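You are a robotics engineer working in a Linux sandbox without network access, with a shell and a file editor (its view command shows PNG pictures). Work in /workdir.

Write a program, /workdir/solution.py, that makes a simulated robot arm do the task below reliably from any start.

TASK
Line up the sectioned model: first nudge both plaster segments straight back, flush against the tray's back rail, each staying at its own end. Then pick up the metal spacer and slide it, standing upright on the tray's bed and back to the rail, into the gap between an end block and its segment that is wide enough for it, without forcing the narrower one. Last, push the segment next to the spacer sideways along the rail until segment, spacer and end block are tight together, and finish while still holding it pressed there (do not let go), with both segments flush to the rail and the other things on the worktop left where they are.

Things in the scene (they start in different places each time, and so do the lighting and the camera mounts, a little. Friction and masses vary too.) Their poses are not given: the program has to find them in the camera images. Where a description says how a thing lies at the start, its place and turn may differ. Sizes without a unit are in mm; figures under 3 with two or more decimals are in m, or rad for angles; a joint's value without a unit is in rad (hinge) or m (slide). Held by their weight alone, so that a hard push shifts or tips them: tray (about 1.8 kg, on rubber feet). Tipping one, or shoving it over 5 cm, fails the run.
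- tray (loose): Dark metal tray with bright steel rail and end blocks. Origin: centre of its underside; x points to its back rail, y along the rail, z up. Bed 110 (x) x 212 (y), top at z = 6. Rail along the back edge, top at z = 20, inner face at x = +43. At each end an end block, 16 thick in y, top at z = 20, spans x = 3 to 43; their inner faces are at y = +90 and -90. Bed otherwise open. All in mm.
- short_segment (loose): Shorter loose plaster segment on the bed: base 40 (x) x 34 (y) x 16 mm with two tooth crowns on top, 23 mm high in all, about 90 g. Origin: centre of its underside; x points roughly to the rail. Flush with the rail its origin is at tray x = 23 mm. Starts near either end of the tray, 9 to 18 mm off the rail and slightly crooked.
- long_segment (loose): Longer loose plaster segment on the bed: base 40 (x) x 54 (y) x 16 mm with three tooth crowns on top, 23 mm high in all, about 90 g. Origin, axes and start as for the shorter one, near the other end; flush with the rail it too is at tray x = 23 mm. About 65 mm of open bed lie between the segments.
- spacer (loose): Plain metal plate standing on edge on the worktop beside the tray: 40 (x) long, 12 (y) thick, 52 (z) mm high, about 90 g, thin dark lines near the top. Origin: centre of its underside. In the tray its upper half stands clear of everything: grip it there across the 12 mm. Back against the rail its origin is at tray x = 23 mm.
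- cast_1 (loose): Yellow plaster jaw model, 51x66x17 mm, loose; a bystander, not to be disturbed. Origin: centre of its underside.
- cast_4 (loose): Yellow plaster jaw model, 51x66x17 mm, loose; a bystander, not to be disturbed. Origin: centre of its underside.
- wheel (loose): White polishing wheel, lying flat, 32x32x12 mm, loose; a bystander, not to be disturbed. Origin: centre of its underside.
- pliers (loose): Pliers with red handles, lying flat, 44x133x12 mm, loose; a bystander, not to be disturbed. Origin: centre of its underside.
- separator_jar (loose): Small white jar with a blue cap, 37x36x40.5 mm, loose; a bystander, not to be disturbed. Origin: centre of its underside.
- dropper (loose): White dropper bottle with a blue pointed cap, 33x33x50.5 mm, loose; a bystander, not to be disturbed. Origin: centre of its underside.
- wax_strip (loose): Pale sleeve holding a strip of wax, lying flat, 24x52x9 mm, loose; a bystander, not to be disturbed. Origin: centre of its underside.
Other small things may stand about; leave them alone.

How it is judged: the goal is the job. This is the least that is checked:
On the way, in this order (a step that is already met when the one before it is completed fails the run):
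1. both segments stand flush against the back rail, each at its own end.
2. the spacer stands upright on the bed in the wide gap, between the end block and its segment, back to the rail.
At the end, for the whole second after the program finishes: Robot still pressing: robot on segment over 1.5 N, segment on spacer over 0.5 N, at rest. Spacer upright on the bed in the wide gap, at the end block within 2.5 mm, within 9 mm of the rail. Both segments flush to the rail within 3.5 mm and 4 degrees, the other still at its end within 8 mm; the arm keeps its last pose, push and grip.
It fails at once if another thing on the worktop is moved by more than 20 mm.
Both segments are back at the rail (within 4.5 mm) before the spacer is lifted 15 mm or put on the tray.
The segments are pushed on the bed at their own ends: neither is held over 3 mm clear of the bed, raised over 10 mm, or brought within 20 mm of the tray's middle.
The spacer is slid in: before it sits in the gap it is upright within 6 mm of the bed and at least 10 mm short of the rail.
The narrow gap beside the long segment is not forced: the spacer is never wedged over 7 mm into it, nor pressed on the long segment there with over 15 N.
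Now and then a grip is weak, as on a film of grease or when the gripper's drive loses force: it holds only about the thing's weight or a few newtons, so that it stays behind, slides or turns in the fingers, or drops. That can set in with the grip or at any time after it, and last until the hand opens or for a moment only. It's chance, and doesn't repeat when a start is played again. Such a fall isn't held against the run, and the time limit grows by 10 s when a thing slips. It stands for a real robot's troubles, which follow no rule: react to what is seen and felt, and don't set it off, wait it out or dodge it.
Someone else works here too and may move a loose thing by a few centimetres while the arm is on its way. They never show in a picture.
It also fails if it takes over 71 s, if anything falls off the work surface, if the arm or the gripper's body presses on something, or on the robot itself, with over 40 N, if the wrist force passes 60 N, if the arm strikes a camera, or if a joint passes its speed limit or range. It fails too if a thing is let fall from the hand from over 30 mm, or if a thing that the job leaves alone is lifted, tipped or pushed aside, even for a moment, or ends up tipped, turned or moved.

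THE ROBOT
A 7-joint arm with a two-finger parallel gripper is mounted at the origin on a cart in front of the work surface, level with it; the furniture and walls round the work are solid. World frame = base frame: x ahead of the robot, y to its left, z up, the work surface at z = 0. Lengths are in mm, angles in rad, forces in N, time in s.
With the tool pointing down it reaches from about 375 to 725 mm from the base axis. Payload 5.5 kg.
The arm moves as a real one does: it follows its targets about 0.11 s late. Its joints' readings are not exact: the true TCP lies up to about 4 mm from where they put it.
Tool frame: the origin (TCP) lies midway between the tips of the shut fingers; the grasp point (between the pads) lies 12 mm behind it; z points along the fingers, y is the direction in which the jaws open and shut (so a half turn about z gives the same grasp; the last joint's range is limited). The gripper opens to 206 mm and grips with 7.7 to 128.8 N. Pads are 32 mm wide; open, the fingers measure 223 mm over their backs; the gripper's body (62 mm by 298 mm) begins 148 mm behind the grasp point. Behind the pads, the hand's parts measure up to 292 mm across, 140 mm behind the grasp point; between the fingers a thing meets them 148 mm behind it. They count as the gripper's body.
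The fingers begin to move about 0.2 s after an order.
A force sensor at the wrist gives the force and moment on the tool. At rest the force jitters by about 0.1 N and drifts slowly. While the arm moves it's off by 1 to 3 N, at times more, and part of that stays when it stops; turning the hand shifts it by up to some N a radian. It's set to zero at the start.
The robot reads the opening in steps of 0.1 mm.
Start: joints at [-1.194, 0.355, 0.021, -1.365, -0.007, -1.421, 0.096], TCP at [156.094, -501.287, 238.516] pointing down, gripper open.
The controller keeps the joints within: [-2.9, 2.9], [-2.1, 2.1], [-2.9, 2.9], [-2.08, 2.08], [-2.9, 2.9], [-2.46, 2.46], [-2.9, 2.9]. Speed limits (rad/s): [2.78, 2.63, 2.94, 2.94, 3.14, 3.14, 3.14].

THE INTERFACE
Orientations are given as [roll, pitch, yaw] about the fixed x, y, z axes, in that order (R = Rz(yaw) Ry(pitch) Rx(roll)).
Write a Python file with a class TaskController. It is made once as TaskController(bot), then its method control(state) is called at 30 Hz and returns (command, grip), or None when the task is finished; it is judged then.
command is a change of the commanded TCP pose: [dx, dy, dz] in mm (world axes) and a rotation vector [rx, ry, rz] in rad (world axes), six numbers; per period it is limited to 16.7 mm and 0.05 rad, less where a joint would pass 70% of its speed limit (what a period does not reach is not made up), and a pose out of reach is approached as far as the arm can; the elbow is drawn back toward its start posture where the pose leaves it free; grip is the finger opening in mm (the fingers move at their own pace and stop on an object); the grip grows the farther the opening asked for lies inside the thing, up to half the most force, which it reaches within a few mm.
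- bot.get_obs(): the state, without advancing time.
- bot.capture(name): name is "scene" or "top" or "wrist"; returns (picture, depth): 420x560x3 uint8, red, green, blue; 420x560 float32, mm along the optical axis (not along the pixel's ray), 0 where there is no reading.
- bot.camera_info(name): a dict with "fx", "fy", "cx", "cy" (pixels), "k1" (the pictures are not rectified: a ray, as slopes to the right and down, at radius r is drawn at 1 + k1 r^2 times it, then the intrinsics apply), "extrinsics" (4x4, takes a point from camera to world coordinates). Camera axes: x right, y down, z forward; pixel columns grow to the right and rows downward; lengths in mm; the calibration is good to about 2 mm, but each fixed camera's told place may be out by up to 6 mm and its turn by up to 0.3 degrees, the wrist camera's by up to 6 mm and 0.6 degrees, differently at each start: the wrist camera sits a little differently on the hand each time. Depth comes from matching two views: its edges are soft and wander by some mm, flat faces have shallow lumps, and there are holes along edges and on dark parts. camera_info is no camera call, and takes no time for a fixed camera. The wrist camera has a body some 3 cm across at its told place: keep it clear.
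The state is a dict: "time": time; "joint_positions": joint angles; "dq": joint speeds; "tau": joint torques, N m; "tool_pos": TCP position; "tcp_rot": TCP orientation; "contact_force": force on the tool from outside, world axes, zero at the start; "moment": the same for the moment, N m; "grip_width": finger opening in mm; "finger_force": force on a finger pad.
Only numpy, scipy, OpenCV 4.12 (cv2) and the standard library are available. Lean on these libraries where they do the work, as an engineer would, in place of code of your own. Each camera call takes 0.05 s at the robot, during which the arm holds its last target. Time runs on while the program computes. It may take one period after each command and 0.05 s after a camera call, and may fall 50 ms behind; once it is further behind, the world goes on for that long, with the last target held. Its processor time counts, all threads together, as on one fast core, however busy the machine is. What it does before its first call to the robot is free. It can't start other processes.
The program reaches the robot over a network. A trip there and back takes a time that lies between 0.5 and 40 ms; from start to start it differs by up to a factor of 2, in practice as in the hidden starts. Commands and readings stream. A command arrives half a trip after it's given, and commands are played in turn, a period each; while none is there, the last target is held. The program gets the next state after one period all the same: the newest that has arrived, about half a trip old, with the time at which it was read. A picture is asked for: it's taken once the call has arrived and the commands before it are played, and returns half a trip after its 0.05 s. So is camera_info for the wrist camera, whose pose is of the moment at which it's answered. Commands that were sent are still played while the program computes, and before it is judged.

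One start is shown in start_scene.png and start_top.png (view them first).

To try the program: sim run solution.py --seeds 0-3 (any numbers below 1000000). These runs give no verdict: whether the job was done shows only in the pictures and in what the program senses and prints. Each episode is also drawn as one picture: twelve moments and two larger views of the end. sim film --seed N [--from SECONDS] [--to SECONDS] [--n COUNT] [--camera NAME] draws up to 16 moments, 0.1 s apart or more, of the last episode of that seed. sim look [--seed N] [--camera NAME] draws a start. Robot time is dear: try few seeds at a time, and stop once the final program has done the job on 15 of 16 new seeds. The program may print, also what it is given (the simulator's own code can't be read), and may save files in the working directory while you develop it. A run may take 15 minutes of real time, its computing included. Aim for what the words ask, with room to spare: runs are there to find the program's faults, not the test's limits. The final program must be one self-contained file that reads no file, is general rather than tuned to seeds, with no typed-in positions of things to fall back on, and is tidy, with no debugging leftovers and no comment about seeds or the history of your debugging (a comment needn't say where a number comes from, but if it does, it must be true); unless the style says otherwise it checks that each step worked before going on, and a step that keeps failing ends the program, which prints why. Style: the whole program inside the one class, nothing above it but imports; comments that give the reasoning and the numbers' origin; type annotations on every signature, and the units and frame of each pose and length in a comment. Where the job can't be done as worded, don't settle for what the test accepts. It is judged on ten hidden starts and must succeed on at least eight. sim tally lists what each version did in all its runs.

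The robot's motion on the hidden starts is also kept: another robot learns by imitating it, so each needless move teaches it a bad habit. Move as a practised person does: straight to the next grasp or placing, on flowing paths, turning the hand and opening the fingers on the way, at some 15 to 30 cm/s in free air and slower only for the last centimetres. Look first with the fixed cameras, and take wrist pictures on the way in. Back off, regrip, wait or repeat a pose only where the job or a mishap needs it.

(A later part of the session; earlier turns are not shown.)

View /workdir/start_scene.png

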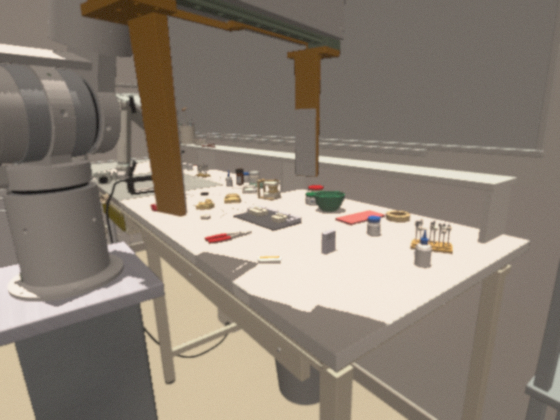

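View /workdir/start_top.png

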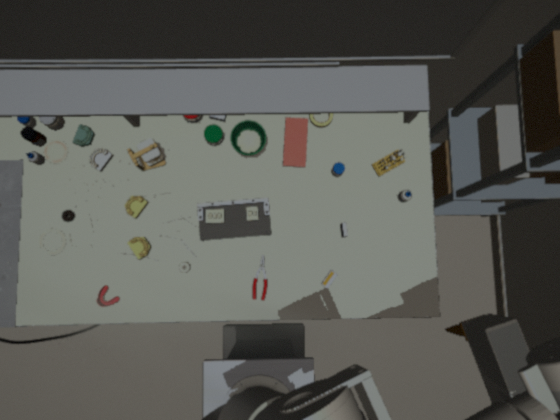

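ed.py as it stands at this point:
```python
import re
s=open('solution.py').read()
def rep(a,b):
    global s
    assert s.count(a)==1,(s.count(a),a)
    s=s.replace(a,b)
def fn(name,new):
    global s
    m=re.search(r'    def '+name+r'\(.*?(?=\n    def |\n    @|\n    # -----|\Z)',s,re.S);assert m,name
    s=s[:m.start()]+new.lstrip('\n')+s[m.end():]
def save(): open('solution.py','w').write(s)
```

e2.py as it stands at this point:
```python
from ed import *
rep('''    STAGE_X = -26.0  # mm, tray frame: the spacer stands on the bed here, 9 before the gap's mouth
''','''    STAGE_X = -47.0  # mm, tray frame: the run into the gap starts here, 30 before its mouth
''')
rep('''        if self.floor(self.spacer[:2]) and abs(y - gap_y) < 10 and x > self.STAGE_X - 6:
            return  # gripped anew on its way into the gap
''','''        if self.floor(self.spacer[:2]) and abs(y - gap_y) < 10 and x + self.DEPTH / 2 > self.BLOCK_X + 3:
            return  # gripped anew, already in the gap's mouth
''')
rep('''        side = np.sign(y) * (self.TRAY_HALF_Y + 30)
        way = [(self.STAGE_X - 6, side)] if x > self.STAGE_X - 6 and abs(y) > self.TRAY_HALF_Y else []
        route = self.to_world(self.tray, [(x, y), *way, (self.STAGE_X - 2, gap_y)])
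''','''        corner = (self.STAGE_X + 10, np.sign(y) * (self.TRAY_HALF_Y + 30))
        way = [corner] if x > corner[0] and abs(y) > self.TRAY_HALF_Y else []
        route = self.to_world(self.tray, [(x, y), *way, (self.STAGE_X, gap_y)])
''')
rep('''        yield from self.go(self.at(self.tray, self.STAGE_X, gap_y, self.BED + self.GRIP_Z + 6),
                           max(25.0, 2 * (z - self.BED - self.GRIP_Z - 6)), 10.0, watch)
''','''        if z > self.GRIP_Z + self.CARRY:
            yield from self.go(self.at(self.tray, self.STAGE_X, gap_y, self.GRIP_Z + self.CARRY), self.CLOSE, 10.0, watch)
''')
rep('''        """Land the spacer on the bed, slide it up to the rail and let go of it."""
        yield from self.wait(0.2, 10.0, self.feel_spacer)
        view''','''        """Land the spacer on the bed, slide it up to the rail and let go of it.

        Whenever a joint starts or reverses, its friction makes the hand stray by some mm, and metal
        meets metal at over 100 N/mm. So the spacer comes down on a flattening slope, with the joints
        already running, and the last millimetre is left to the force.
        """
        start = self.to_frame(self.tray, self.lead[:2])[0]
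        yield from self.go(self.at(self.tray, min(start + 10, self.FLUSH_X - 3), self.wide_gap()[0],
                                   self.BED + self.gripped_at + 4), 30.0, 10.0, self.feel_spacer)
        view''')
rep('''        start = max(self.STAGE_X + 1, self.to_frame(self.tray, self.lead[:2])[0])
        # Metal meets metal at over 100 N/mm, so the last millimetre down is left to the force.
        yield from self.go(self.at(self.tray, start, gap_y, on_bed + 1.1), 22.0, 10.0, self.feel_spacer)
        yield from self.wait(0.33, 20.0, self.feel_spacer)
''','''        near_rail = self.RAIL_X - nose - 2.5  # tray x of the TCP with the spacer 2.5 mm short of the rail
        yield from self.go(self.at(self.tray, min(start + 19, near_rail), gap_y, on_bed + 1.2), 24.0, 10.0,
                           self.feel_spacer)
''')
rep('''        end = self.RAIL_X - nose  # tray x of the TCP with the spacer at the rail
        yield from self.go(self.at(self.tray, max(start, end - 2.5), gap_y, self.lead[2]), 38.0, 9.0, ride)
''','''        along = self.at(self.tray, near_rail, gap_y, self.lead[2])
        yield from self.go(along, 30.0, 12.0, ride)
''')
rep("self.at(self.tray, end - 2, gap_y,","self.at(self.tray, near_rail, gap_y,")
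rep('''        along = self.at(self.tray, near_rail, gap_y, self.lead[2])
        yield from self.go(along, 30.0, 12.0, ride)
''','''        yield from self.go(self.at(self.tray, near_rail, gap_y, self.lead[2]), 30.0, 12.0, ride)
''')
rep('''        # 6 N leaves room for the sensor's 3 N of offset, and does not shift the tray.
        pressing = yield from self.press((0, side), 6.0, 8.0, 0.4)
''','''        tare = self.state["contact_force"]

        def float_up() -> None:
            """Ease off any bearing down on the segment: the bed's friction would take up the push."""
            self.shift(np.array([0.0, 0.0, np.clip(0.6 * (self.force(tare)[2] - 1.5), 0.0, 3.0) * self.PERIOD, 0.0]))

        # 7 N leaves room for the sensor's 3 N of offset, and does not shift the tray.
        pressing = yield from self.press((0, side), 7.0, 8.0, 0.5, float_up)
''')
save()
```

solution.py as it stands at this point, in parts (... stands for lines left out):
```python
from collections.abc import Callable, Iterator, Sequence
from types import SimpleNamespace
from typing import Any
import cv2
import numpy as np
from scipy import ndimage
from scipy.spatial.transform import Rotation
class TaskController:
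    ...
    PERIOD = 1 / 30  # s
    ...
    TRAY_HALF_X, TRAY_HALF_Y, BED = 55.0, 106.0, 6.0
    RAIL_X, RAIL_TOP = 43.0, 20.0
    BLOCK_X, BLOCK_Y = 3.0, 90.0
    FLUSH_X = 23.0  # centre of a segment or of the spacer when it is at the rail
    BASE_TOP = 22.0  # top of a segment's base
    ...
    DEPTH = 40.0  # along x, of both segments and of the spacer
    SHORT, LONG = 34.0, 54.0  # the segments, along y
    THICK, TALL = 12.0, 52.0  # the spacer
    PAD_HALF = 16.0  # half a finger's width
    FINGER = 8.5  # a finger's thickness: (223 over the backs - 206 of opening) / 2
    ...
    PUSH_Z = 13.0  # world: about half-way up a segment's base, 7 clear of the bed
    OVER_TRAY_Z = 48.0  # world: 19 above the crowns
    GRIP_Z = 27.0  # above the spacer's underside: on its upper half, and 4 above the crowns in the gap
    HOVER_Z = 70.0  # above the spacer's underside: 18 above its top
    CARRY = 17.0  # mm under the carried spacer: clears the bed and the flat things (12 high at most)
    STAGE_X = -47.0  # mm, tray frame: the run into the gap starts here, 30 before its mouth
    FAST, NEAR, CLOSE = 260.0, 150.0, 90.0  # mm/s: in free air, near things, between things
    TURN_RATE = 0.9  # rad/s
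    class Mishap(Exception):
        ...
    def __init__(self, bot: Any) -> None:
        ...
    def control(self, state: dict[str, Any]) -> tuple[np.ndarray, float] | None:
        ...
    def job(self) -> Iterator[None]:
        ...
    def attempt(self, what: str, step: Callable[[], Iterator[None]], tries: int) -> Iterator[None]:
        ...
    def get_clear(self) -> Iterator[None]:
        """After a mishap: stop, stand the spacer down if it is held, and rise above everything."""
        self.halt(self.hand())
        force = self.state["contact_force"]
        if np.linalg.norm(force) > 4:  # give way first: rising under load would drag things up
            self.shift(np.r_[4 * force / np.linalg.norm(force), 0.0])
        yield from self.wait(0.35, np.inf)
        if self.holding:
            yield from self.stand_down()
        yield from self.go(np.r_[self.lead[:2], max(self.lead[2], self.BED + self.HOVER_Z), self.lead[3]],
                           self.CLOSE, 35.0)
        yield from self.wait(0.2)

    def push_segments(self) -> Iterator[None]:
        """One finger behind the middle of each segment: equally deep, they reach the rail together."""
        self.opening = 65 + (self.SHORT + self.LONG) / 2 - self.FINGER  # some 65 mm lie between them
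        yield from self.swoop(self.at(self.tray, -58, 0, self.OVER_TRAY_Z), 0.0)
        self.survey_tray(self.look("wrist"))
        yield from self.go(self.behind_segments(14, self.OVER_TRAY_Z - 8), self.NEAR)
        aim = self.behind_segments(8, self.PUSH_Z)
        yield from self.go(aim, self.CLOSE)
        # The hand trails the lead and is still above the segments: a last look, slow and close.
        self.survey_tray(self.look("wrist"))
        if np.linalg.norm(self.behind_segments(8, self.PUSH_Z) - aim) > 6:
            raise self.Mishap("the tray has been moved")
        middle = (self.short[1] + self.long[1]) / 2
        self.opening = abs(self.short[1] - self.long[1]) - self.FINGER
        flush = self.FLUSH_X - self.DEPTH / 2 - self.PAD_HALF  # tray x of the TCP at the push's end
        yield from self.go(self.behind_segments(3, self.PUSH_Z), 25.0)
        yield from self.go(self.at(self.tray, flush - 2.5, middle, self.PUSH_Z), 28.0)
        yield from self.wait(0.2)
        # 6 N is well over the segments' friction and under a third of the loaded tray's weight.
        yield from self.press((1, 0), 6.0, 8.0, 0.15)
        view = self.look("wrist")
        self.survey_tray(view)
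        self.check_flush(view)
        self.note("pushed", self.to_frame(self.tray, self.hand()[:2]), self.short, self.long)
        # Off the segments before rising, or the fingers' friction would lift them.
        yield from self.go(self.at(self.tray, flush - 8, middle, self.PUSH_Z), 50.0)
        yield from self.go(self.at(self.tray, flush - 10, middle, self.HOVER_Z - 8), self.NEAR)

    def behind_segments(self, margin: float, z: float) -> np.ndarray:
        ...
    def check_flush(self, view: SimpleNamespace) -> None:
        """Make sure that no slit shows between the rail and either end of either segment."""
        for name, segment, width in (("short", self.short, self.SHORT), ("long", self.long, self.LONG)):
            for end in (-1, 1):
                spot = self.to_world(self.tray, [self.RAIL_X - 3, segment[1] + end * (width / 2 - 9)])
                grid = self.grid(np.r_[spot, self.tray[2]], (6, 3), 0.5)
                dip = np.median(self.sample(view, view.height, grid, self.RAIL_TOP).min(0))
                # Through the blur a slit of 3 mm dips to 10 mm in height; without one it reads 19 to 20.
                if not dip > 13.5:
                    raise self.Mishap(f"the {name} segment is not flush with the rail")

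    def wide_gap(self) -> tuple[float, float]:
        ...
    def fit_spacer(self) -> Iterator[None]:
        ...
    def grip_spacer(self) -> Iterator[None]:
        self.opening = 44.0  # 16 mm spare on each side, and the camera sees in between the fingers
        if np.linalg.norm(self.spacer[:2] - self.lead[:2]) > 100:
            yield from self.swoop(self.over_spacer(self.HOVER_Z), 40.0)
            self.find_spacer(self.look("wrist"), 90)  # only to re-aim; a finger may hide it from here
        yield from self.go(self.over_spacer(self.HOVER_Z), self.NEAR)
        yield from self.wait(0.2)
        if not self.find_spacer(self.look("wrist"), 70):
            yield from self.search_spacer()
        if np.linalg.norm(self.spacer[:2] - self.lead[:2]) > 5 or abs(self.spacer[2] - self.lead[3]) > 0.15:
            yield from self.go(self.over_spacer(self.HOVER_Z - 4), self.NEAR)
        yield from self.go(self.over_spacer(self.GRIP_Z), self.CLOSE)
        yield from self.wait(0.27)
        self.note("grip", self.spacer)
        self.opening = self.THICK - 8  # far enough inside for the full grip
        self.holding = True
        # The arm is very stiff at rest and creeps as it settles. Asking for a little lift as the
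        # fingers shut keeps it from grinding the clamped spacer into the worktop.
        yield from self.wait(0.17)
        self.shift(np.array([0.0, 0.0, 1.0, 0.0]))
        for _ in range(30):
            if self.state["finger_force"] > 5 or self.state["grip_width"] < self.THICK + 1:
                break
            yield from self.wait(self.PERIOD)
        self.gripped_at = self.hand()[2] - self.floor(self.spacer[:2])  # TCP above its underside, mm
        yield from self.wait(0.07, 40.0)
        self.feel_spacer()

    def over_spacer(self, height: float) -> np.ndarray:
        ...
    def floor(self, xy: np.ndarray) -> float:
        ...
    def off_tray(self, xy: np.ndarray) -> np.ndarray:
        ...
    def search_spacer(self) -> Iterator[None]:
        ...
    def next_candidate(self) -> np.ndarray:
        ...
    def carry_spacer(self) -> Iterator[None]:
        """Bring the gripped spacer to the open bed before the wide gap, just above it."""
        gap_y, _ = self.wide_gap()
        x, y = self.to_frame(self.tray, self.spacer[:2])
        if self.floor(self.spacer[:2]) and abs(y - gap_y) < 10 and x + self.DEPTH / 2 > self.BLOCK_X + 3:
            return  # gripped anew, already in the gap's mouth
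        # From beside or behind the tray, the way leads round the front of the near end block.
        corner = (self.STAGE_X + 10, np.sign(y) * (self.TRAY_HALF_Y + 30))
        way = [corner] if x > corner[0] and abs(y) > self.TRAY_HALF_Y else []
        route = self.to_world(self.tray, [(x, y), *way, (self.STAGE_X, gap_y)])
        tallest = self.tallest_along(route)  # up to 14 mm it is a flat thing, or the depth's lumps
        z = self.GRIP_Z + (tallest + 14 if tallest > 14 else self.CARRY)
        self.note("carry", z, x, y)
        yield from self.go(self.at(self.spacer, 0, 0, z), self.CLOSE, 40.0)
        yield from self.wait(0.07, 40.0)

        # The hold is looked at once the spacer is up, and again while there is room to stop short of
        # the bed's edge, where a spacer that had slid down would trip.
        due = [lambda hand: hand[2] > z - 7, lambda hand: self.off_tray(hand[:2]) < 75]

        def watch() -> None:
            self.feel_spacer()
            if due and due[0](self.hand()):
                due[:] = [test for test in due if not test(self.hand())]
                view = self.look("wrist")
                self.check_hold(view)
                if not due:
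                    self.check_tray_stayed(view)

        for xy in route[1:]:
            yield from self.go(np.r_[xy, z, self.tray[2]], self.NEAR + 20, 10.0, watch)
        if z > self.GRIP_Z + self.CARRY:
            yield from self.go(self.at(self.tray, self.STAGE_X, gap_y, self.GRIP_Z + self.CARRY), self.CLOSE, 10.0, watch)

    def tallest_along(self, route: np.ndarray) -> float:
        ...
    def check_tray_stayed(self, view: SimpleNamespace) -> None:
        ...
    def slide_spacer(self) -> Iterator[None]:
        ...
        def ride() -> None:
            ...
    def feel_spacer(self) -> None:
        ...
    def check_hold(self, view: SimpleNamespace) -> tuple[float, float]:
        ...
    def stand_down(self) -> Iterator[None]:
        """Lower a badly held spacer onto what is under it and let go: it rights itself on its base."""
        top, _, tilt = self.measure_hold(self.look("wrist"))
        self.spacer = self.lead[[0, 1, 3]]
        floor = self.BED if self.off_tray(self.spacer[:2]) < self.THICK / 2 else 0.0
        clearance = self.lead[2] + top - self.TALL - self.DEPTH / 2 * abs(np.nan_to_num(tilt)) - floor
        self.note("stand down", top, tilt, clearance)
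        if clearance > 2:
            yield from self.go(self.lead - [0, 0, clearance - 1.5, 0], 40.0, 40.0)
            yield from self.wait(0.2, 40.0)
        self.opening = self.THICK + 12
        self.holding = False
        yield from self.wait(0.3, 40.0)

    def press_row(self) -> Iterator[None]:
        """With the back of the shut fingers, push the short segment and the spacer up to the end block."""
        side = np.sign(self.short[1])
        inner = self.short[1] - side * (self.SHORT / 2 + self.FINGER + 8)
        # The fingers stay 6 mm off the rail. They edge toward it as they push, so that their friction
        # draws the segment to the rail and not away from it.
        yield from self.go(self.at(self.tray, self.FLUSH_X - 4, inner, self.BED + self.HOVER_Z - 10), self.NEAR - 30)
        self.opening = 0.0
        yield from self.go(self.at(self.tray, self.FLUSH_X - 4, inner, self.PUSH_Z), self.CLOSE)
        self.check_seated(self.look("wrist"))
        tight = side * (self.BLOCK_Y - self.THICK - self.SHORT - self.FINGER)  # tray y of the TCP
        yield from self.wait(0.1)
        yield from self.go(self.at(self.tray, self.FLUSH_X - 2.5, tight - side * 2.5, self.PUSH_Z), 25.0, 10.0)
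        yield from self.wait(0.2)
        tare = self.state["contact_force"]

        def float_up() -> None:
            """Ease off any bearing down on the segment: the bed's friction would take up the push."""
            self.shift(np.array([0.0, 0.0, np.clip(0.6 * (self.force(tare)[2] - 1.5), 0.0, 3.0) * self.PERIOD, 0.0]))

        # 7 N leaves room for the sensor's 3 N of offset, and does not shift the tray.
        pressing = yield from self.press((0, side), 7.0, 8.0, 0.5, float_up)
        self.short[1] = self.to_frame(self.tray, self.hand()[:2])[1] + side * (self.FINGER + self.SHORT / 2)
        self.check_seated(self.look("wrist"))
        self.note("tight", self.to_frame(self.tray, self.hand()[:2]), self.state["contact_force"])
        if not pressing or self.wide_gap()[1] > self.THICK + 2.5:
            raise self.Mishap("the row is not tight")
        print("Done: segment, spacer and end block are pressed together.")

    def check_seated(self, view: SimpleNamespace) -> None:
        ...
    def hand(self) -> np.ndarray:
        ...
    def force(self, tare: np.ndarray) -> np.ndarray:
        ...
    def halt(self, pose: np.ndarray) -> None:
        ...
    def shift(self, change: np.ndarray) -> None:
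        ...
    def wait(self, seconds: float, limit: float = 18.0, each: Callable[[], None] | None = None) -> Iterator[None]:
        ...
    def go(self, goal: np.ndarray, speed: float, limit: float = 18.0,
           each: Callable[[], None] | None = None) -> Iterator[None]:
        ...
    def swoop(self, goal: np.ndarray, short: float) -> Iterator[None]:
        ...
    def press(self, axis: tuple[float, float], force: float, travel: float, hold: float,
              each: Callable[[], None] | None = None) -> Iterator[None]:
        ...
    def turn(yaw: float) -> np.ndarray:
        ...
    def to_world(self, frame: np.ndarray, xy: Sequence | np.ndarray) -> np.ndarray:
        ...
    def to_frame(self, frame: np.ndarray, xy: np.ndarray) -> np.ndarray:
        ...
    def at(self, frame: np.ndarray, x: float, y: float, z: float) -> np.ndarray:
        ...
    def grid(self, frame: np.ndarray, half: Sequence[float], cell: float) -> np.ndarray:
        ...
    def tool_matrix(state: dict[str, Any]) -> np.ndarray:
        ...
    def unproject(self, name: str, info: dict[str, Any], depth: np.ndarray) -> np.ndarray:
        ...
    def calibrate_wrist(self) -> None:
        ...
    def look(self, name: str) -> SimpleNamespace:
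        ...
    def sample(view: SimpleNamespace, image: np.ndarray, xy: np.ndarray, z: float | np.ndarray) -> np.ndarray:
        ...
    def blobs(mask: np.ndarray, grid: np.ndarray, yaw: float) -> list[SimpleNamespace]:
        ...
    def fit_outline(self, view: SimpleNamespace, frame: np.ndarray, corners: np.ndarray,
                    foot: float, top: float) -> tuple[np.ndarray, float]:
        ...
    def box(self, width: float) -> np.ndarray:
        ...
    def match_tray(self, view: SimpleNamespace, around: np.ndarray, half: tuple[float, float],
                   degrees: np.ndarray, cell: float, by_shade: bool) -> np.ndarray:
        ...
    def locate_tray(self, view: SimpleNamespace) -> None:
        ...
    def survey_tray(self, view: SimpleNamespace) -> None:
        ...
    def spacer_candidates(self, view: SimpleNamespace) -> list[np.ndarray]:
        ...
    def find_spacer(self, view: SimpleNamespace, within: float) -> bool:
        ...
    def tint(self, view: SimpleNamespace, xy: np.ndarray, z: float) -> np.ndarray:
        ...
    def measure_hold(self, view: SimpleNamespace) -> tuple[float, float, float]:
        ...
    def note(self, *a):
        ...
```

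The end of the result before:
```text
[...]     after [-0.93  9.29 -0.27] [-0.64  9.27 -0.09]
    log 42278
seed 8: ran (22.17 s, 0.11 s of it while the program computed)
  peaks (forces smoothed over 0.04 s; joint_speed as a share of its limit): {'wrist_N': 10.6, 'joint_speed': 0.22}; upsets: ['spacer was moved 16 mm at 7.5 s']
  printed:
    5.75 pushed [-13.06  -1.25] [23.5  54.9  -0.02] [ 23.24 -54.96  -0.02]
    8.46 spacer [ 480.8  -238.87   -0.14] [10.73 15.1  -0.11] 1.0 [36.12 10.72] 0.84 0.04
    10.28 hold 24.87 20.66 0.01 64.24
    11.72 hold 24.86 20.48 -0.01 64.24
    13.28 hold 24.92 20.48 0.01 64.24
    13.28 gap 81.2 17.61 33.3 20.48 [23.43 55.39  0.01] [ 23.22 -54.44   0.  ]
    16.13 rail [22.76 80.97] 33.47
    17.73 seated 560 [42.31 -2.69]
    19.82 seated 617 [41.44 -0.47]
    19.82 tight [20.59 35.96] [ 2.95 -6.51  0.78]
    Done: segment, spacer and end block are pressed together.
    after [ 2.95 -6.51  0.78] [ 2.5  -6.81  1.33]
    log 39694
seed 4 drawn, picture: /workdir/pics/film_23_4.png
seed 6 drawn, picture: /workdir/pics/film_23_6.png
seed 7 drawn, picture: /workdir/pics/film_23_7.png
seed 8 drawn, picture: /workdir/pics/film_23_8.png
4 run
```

```bash
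cd /workdir; python3 plot.py 42365 7 19; cp a.png c.png; python3 plot.py 42278 5 20
```

View /workdir/c.png

View /workdir/a.png

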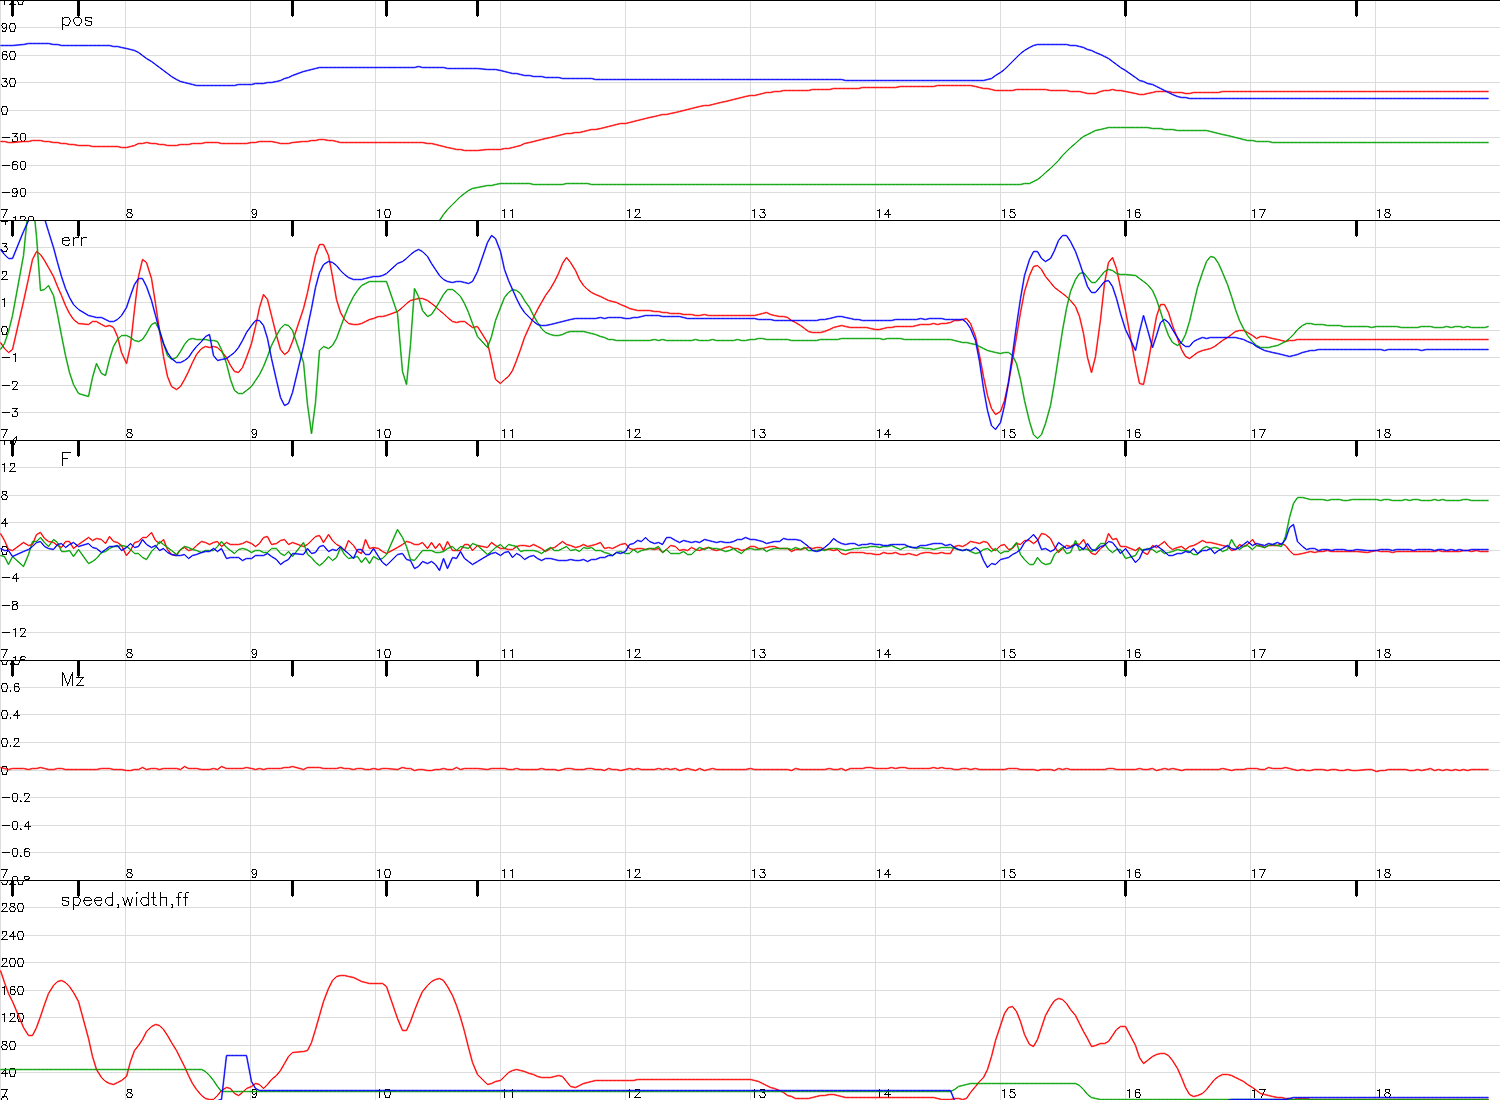

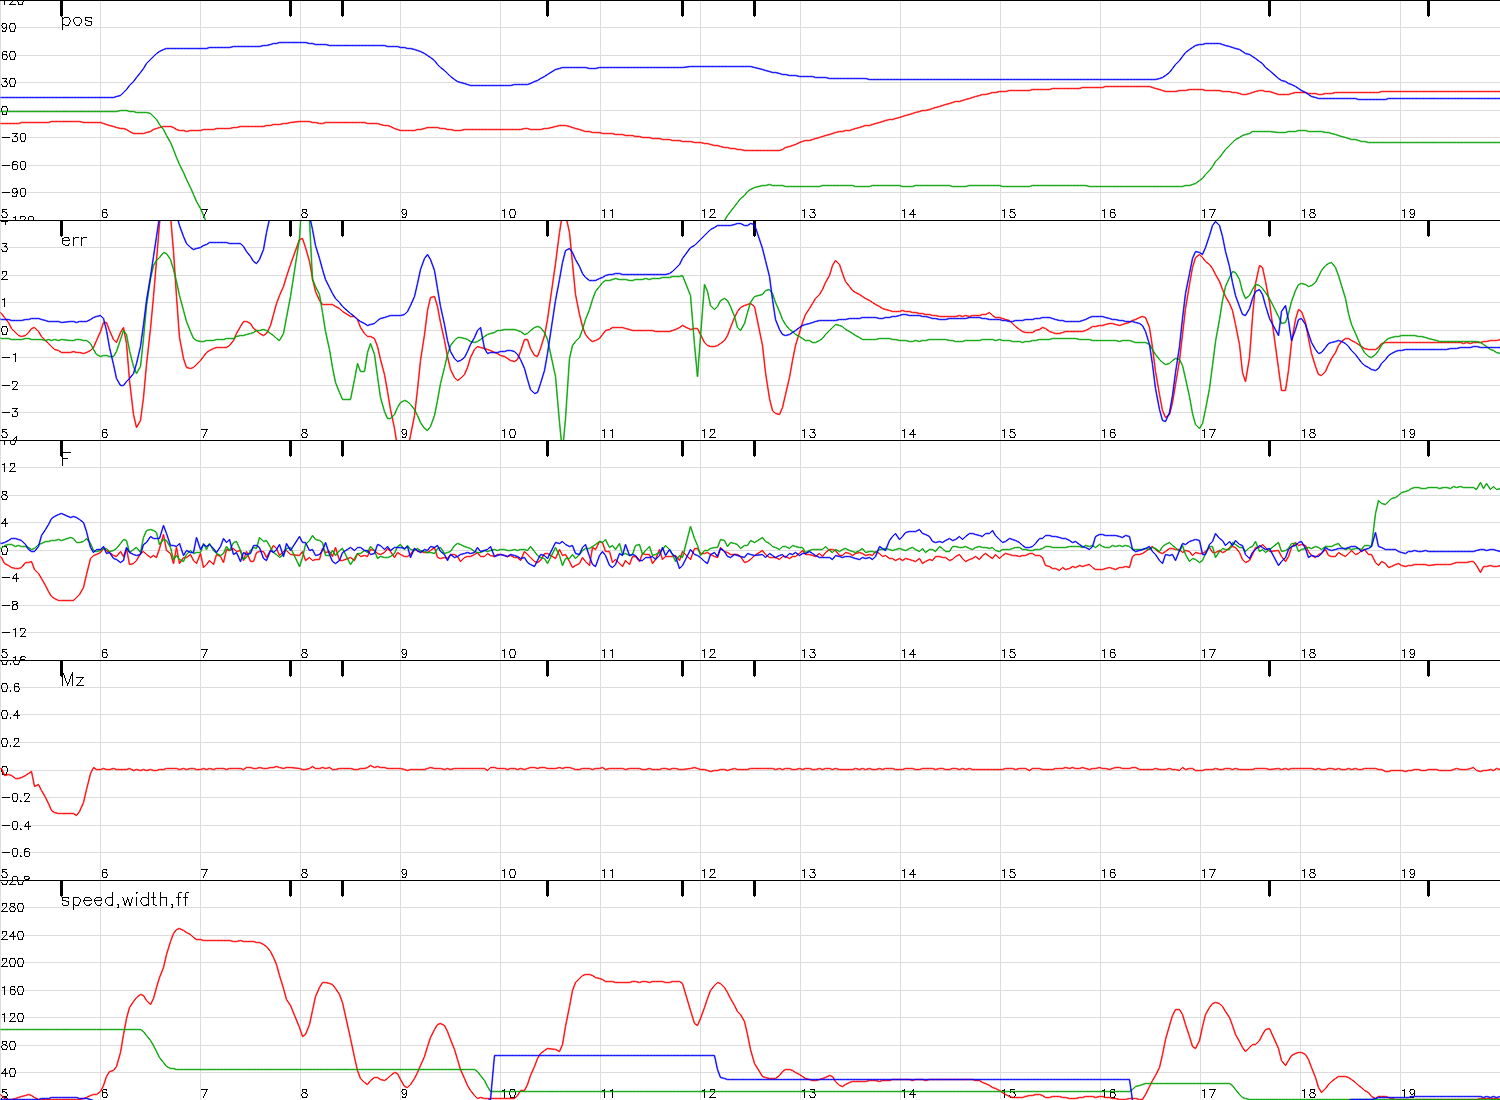

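```bash
cd /workdir; cat > e3.py <<'E'
from ed import *
rep('''            self.find_spacer(self.look("wrist"), 90)  # only to re-aim; a finger may hide it from here
''','''            # An early look to re-aim, unless the gripper's body hides the spacer from here.
            if self.to_frame(self.hand()[[0, 1, 3]], self.spacer[:2])[0] > -25:
                self.find_spacer(self.look("wrist"), 90)
''')
rep('''        if np.linalg.norm(self.spacer[:2] - self.lead[:2]) > 5 or abs(self.spacer[2] - self.lead[3]) > 0.15:
            yield from self.go(self.over_spacer(self.HOVER_Z - 4), self.NEAR)
''','''        # A small correction is made on the way down, a large one before the fingers pass its top.
        ahead, aside = self.to_frame(self.spacer, self.lead[:2])
        if abs(aside) + abs(self.spacer[2] - self.lead[3]) * self.DEPTH / 2 > 9 or abs(ahead) > 20:
            yield from self.go(self.over_spacer(self.HOVER_Z - 6), self.NEAR)
''')
rep('''        # From beside or behind the tray, the way leads round the front of the near end block.
        corner = (self.STAGE_X + 10, np.sign(y) * (self.TRAY_HALF_Y + 30))
        way = [corner] if x > corner[0] and abs(y) > self.TRAY_HALF_Y else []
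''','''        # From beside the tray, the way leads squarely over the bed's edge, in front of the near end block.
        corner = (self.STAGE_X + 10, np.sign(y) * (self.TRAY_HALF_Y + 30))
        way = [corner] if abs(y) > self.TRAY_HALF_Y else []
''')
rep('''        # The hold is looked at once the spacer is up, and again while there is room to stop short of
        # the bed's edge, where a spacer that had slid down would trip.
        due = [lambda hand: hand[2] > z - 7, lambda hand: self.off_tray(hand[:2]) < 75]

        def watch() -> None:
            self.feel_spacer()
            if due and due[0](self.hand()):
                due[:] = [test for test in due if not test(self.hand())]
                view = self.look("wrist")
                self.check_hold(view)
                if not due:
                    self.check_tray_stayed(view)
''','''        # A slip cannot be felt at the wrist: the spacer's 0.9 N drown in the sensor's error. So the hold
        # is looked at once the spacer is up, again while there is room to stop short of the bed's edge,
        # where a spacer that had slid down would trip, and often while the pads' force has fallen off.
        lifted = neared = False
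        looked = self.state["time"]

        def watch() -> None:
            nonlocal lifted, neared, looked
            self.feel_spacer()
            up = self.hand()[2] > z - 7
            near = up and self.off_tray(self.hand()[:2]) < 75
            weak = up and self.state["finger_force"] < 45 and self.state["time"] > looked + 0.3
            if weak or (up and not lifted) or (near and not neared):
                view = self.look("wrist")
                self.check_hold(view)
                if near and not neared:
                    self.check_tray_stayed(view)
                lifted, neared, looked = True, neared or near, self.state["time"]
''')
rep('''        self.spacer = self.lead[[0, 1, 3]]
        floor = self.BED if self.off_tray(self.spacer[:2]) < self.THICK / 2 else 0.0
        clearance = self.lead[2] + top - self.TALL - self.DEPTH / 2 * abs(np.nan_to_num(tilt)) - floor
''','''        underside = self.lead[2] + top - self.TALL - self.DEPTH / 2 * abs(np.nan_to_num(tilt))  # NaN if it is gone
        if underside > self.BED - 2 and self.off_tray(self.lead[:2]) < self.THICK:  # not on the bed's very edge
            x, y = self.to_frame(self.tray, self.lead[:2])
            inside = self.TRAY_HALF_Y - self.THICK
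            yield from self.go(self.at(self.tray, max(x, self.STAGE_X + 5), np.clip(y, -inside, inside), self.lead[2]),
                               40.0)
        self.spacer = self.lead[[0, 1, 3]]
        clearance = underside - self.floor(self.spacer[:2])
''')
rep('''        # 7 N leaves room for the sensor's 3 N of offset, and does not shift the tray.
        pressing = yield from self.press((0, side), 7.0,''','''        # 6 N leaves room for the sensor's 3 N of offset, and does not shift the tray.
        pressing = yield from self.press((0, side), 6.0,''')
rep('''        yield from self.wait(0.2)
        # 6 N is well over the segments' friction and under a third of the loaded tray's weight.
        yield from self.press((1, 0), 6.0, 8.0, 0.15)
''','''        yield from self.wait(0.2)
        tare = self.state["moment"][2]

        def swivel() -> None:
            """Turn with the moment, so that the finger that is behind gets to press too."""
            self.shift(np.array([0.0, 0.0, 0.0, 0.1 * (self.state["moment"][2] - tare) * self.PERIOD]))

        # 6 N is well over the segments' friction and under a third of the loaded tray's weight.
        yield from self.press((1, 0), 6.0, 8.0, 0.2, swivel)
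''')
rep('''                if not dip > 13.5:''','''                self.dips = getattr(self, "dips", [])[-3:] + [dip]
                if not dip > 13.5:''')
rep('''self.note("pushed", self.to_frame(self.tray, self.hand()[:2]), self.short, self.long)''','''self.note("pushed", self.to_frame(self.tray, self.hand()[:2]), self.short, self.long, np.array(self.dips), self.state["moment"][2])''')
rep('''        middle = (self.short[1] + self.long[1]) / 2
''','''        middle = (self.short[1] + self.long[1]) / 2
        self.note("before", self.short, self.long)
''')
rep('''self.state["contact_force"])
        if not pressing''','''self.state["contact_force"], np.array(self.dips))
        if not pressing''')
save()
E
python3 e3.py; cat > inj.py <<'E'

_Dev=TaskController
class TaskController(_Dev):
    def control(s,st):
        r=super().control(st)
        if r is None: return r
        mode=getattr(s,'mode',None)
        if mode is None:
            s.mode=mode=MODE; s.inj=0
        if s.inj==0 and s.holding and st['finger_force']>5:
            p=st['tool_pos'];d=s.off_tray(p[:2]);x,y=s.to_frame(s.tray,p[:2])
            if [True, p[2]>40 and d<140, p[2]>40 and d<45, d==0, d==0 and x>-25 and p[2]<36][mode]:
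                s.inj=1;print('INJECT',mode,st['time'],d)
        if s.inj==1:
            if r[1]>20: s.inj=2
            else: r=(r[0],12.5)
        return r
E
for m in 0 1 2; do cat solution.py devtail.py inj.py | sed "s/=MODE/=$m/" > devi.py; sim run devi.py --seeds $((9+m)); done
```

```text
seed 9: ran (24.92 s, 0.1 s of it while the program computed)
  peaks (forces smoothed over 0.04 s; joint_speed as a share of its limit): {'wrist_N': 9.21, 'joint_speed': 0.19}; upsets: ['spacer was moved 22 mm at 2.0 s']
  printed:
    3.42 before [11.88 54.98  0.06] [  5.53 -55.49  -0.05]
    5.42 pushed [-13.27  -1.05] [23.08 54.21 -0.02] [ 23.19 -53.58   0.01] [19.95 19.85 19.93 19.86] 0.06
    8.34 spacer [ 492.03 -219.16   -0.08] [-28.72 -16.11   0.12] 1.0 [36.37  9.52] 0.81 0.1
    INJECT 0 9.9917 137.47039940665215
    10.49 hold 14.98 19.18 -0.0 0.04
    10.5 s, fitting the spacer, try 1: the spacer has slipped in the fingers
    10.88 stand down 12.32 0.02 -2.82
    12.10 spacer [ 492.61 -219.     -0.08] [ 0.73 -0.45  0.  ] 0.83 [37.5  10.24] 0.8 0.03
    13.78 hold 25.18 19.61 -0.0 64.36
    14.33 hold 24.79 19.69 0.01 64.36
    16.09 hold 25.28 19.19 -0.0 64.36
    16.09 gap 80.96 18.08 33.15 19.19 [23.18 54.92  0.01] [ 23.87 -52.87   0.  ]
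    18.98 rail [23.82 80.73] 33.18
    20.57 seated 632 [42.27 -1.91]
    22.57 seated 583 [41.7  -1.01]
    22.57 tight [20.68 35.09] [ 1.02 -5.4  -0.02] [19.92 19.75 19.75 19.86]
    Done: segment, spacer and end block are pressed together.
    after [ 1.02 -5.4  -0.02] [ 1.34 -4.87 -0.27]
    log 39567
seed 9 drawn, picture: /workdir/pics/film_24_9.png
1 run
seed 10: ran (24.27 s, 0.1 s of it while the program computed)
  peaks (forces smoothed over 0.04 s; joint_speed as a share of its limit): {'wrist_N': 8.53, 'joint_speed': 0.26}
  printed:
    3.23 before [  8.99 -54.22   0.06] [10.13 53.33  0.  ]
    5.18 pushed [-12.52  -0.73] [ 22.99 -54.45   0.01] [23.38 53.76  0.  ] [20.14 19.53 19.54 19.6 ] 0.14
    6.77 spacer [ 535.18 -240.25   -0.41] [-8.02  2.08  0.26] 1.0 [37.42 11.41] 0.76 0.08
    7.33 spacer [ 534.97 -242.35   -0.43] [-0.21 -2.1  -0.01] 0.77 [37.81 10.61] 0.77 0.07
    9.01 hold 24.12 19.44 -0.02 64.31
    INJECT 1 9.1 85.72867390294215
    9.27 hold 24.27 19.8 -0.06 64.31
    9.58 hold 6.99 21.3 0.04 0.86
    9.6 s, fitting the spacer, try 1: the spacer has slipped in the fingers
    9.97 stand down 3.72 0.04 -4.37
    12.04 spacer [ 513.57 -176.23   -0.22] [-2.28  8.69  0.  ] 1.0 [37.53  9.14] 0.81 0.08
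    14.30 hold 24.1 20.69 -0.01 64.37
    14.88 hold 24.12 20.77 0.01 64.37
    14.88 gap -80.78 18.43 33.88 20.77 [ 23.25 -54.57  -0.02] [22.59 54.53  0.01]
    17.93 rail [ 23.73 -81.05] 33.45
    19.53 seated 567 [41.68  0.82]
    21.93 seated 589 [41.28  1.86]
    21.93 tight [ 21.49 -34.67] [ 0.63  6.78 -0.06] [19.8  19.86 20.14 19.85]
    Done: segment, spacer and end block are pressed together.
    after [ 0.63  6.78 -0.06] [ 0.25  7.97 -0.04]
    log 41068
seed 10 drawn, picture: /workdir/pics/film_25_10.png
1 run
seed 11: ran (25.41 s, 0.09 s of it while the program computed)
  peaks (forces smoothed over 0.04 s; joint_speed as a share of its limit): {'wrist_N': 9.56, 'joint_speed': 0.23}
  printed:
    3.39 before [ 6.7  54.57 -0.08] [ 14.15 -54.88  -0.  ]
    5.34 pushed [-12.91  -0.35] [23.62 56.48  0.  ] [ 23.09 -55.42  -0.01] [20.03 19.66 20.04 19.93] -0.1
    7.29 spacer [ 518.18 -317.46   -0.01] [1.58 2.56 0.01] 1.0 [36.55 12.09] 0.78 0.05
    7.82 spacer [ 519.82 -319.26   -0.04] [ 1.64 -1.8  -0.02] 0.71 [36.66 11.73] 0.83 0.04
    9.50 hold 24.95 19.07 0.0 64.29
    10.69 hold 24.77 18.42 -0.0 64.29
    INJECT 2 10.975 40.514562232759914
    11.21 hold 23.83 18.63 0.0 0.0
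    11.53 hold 12.68 20.41 0.02 0.05
    11.5 s, fitting the spacer, try 1: the spacer has slipped in the fingers
    12.00 stand down 12.13 0.02 -0.25
    13.07 spacer [472.35 -24.56  -0.23] [2.78 3.38 0.01] 0.77 [39.71 11.36] 0.8 0.05
    14.69 hold 25.15 19.83 0.02 25.54
    15.01 hold 25.44 20.13 -0.0 25.54
    15.32 hold 25.43 20.14 0.01 25.54
    15.85 hold 25.41 19.95 0.01 25.54
    15.85 gap 81.82 16.37 33.36 19.95 [22.82 56.63  0.  ] [ 23.78 -55.54  -0.  ]
    19.43 rail [26.37 81.59] 32.24
    21.03 seated 515 [41.02 -2.51]
    23.06 seated 583 [41.02 -0.6 ]
    23.06 tight [20.73 35.71] [-0.92 -6.38  0.8 ] [17.36 15.61 19.86 19.96]
    Done: segment, spacer and end block are pressed together.
    after [-0.92 -6.38  0.8 ] [-0.9  -6.38  0.65]
    log 39899
seed 11 drawn, picture: /workdir/pics/film_26_11.png
1 run
```

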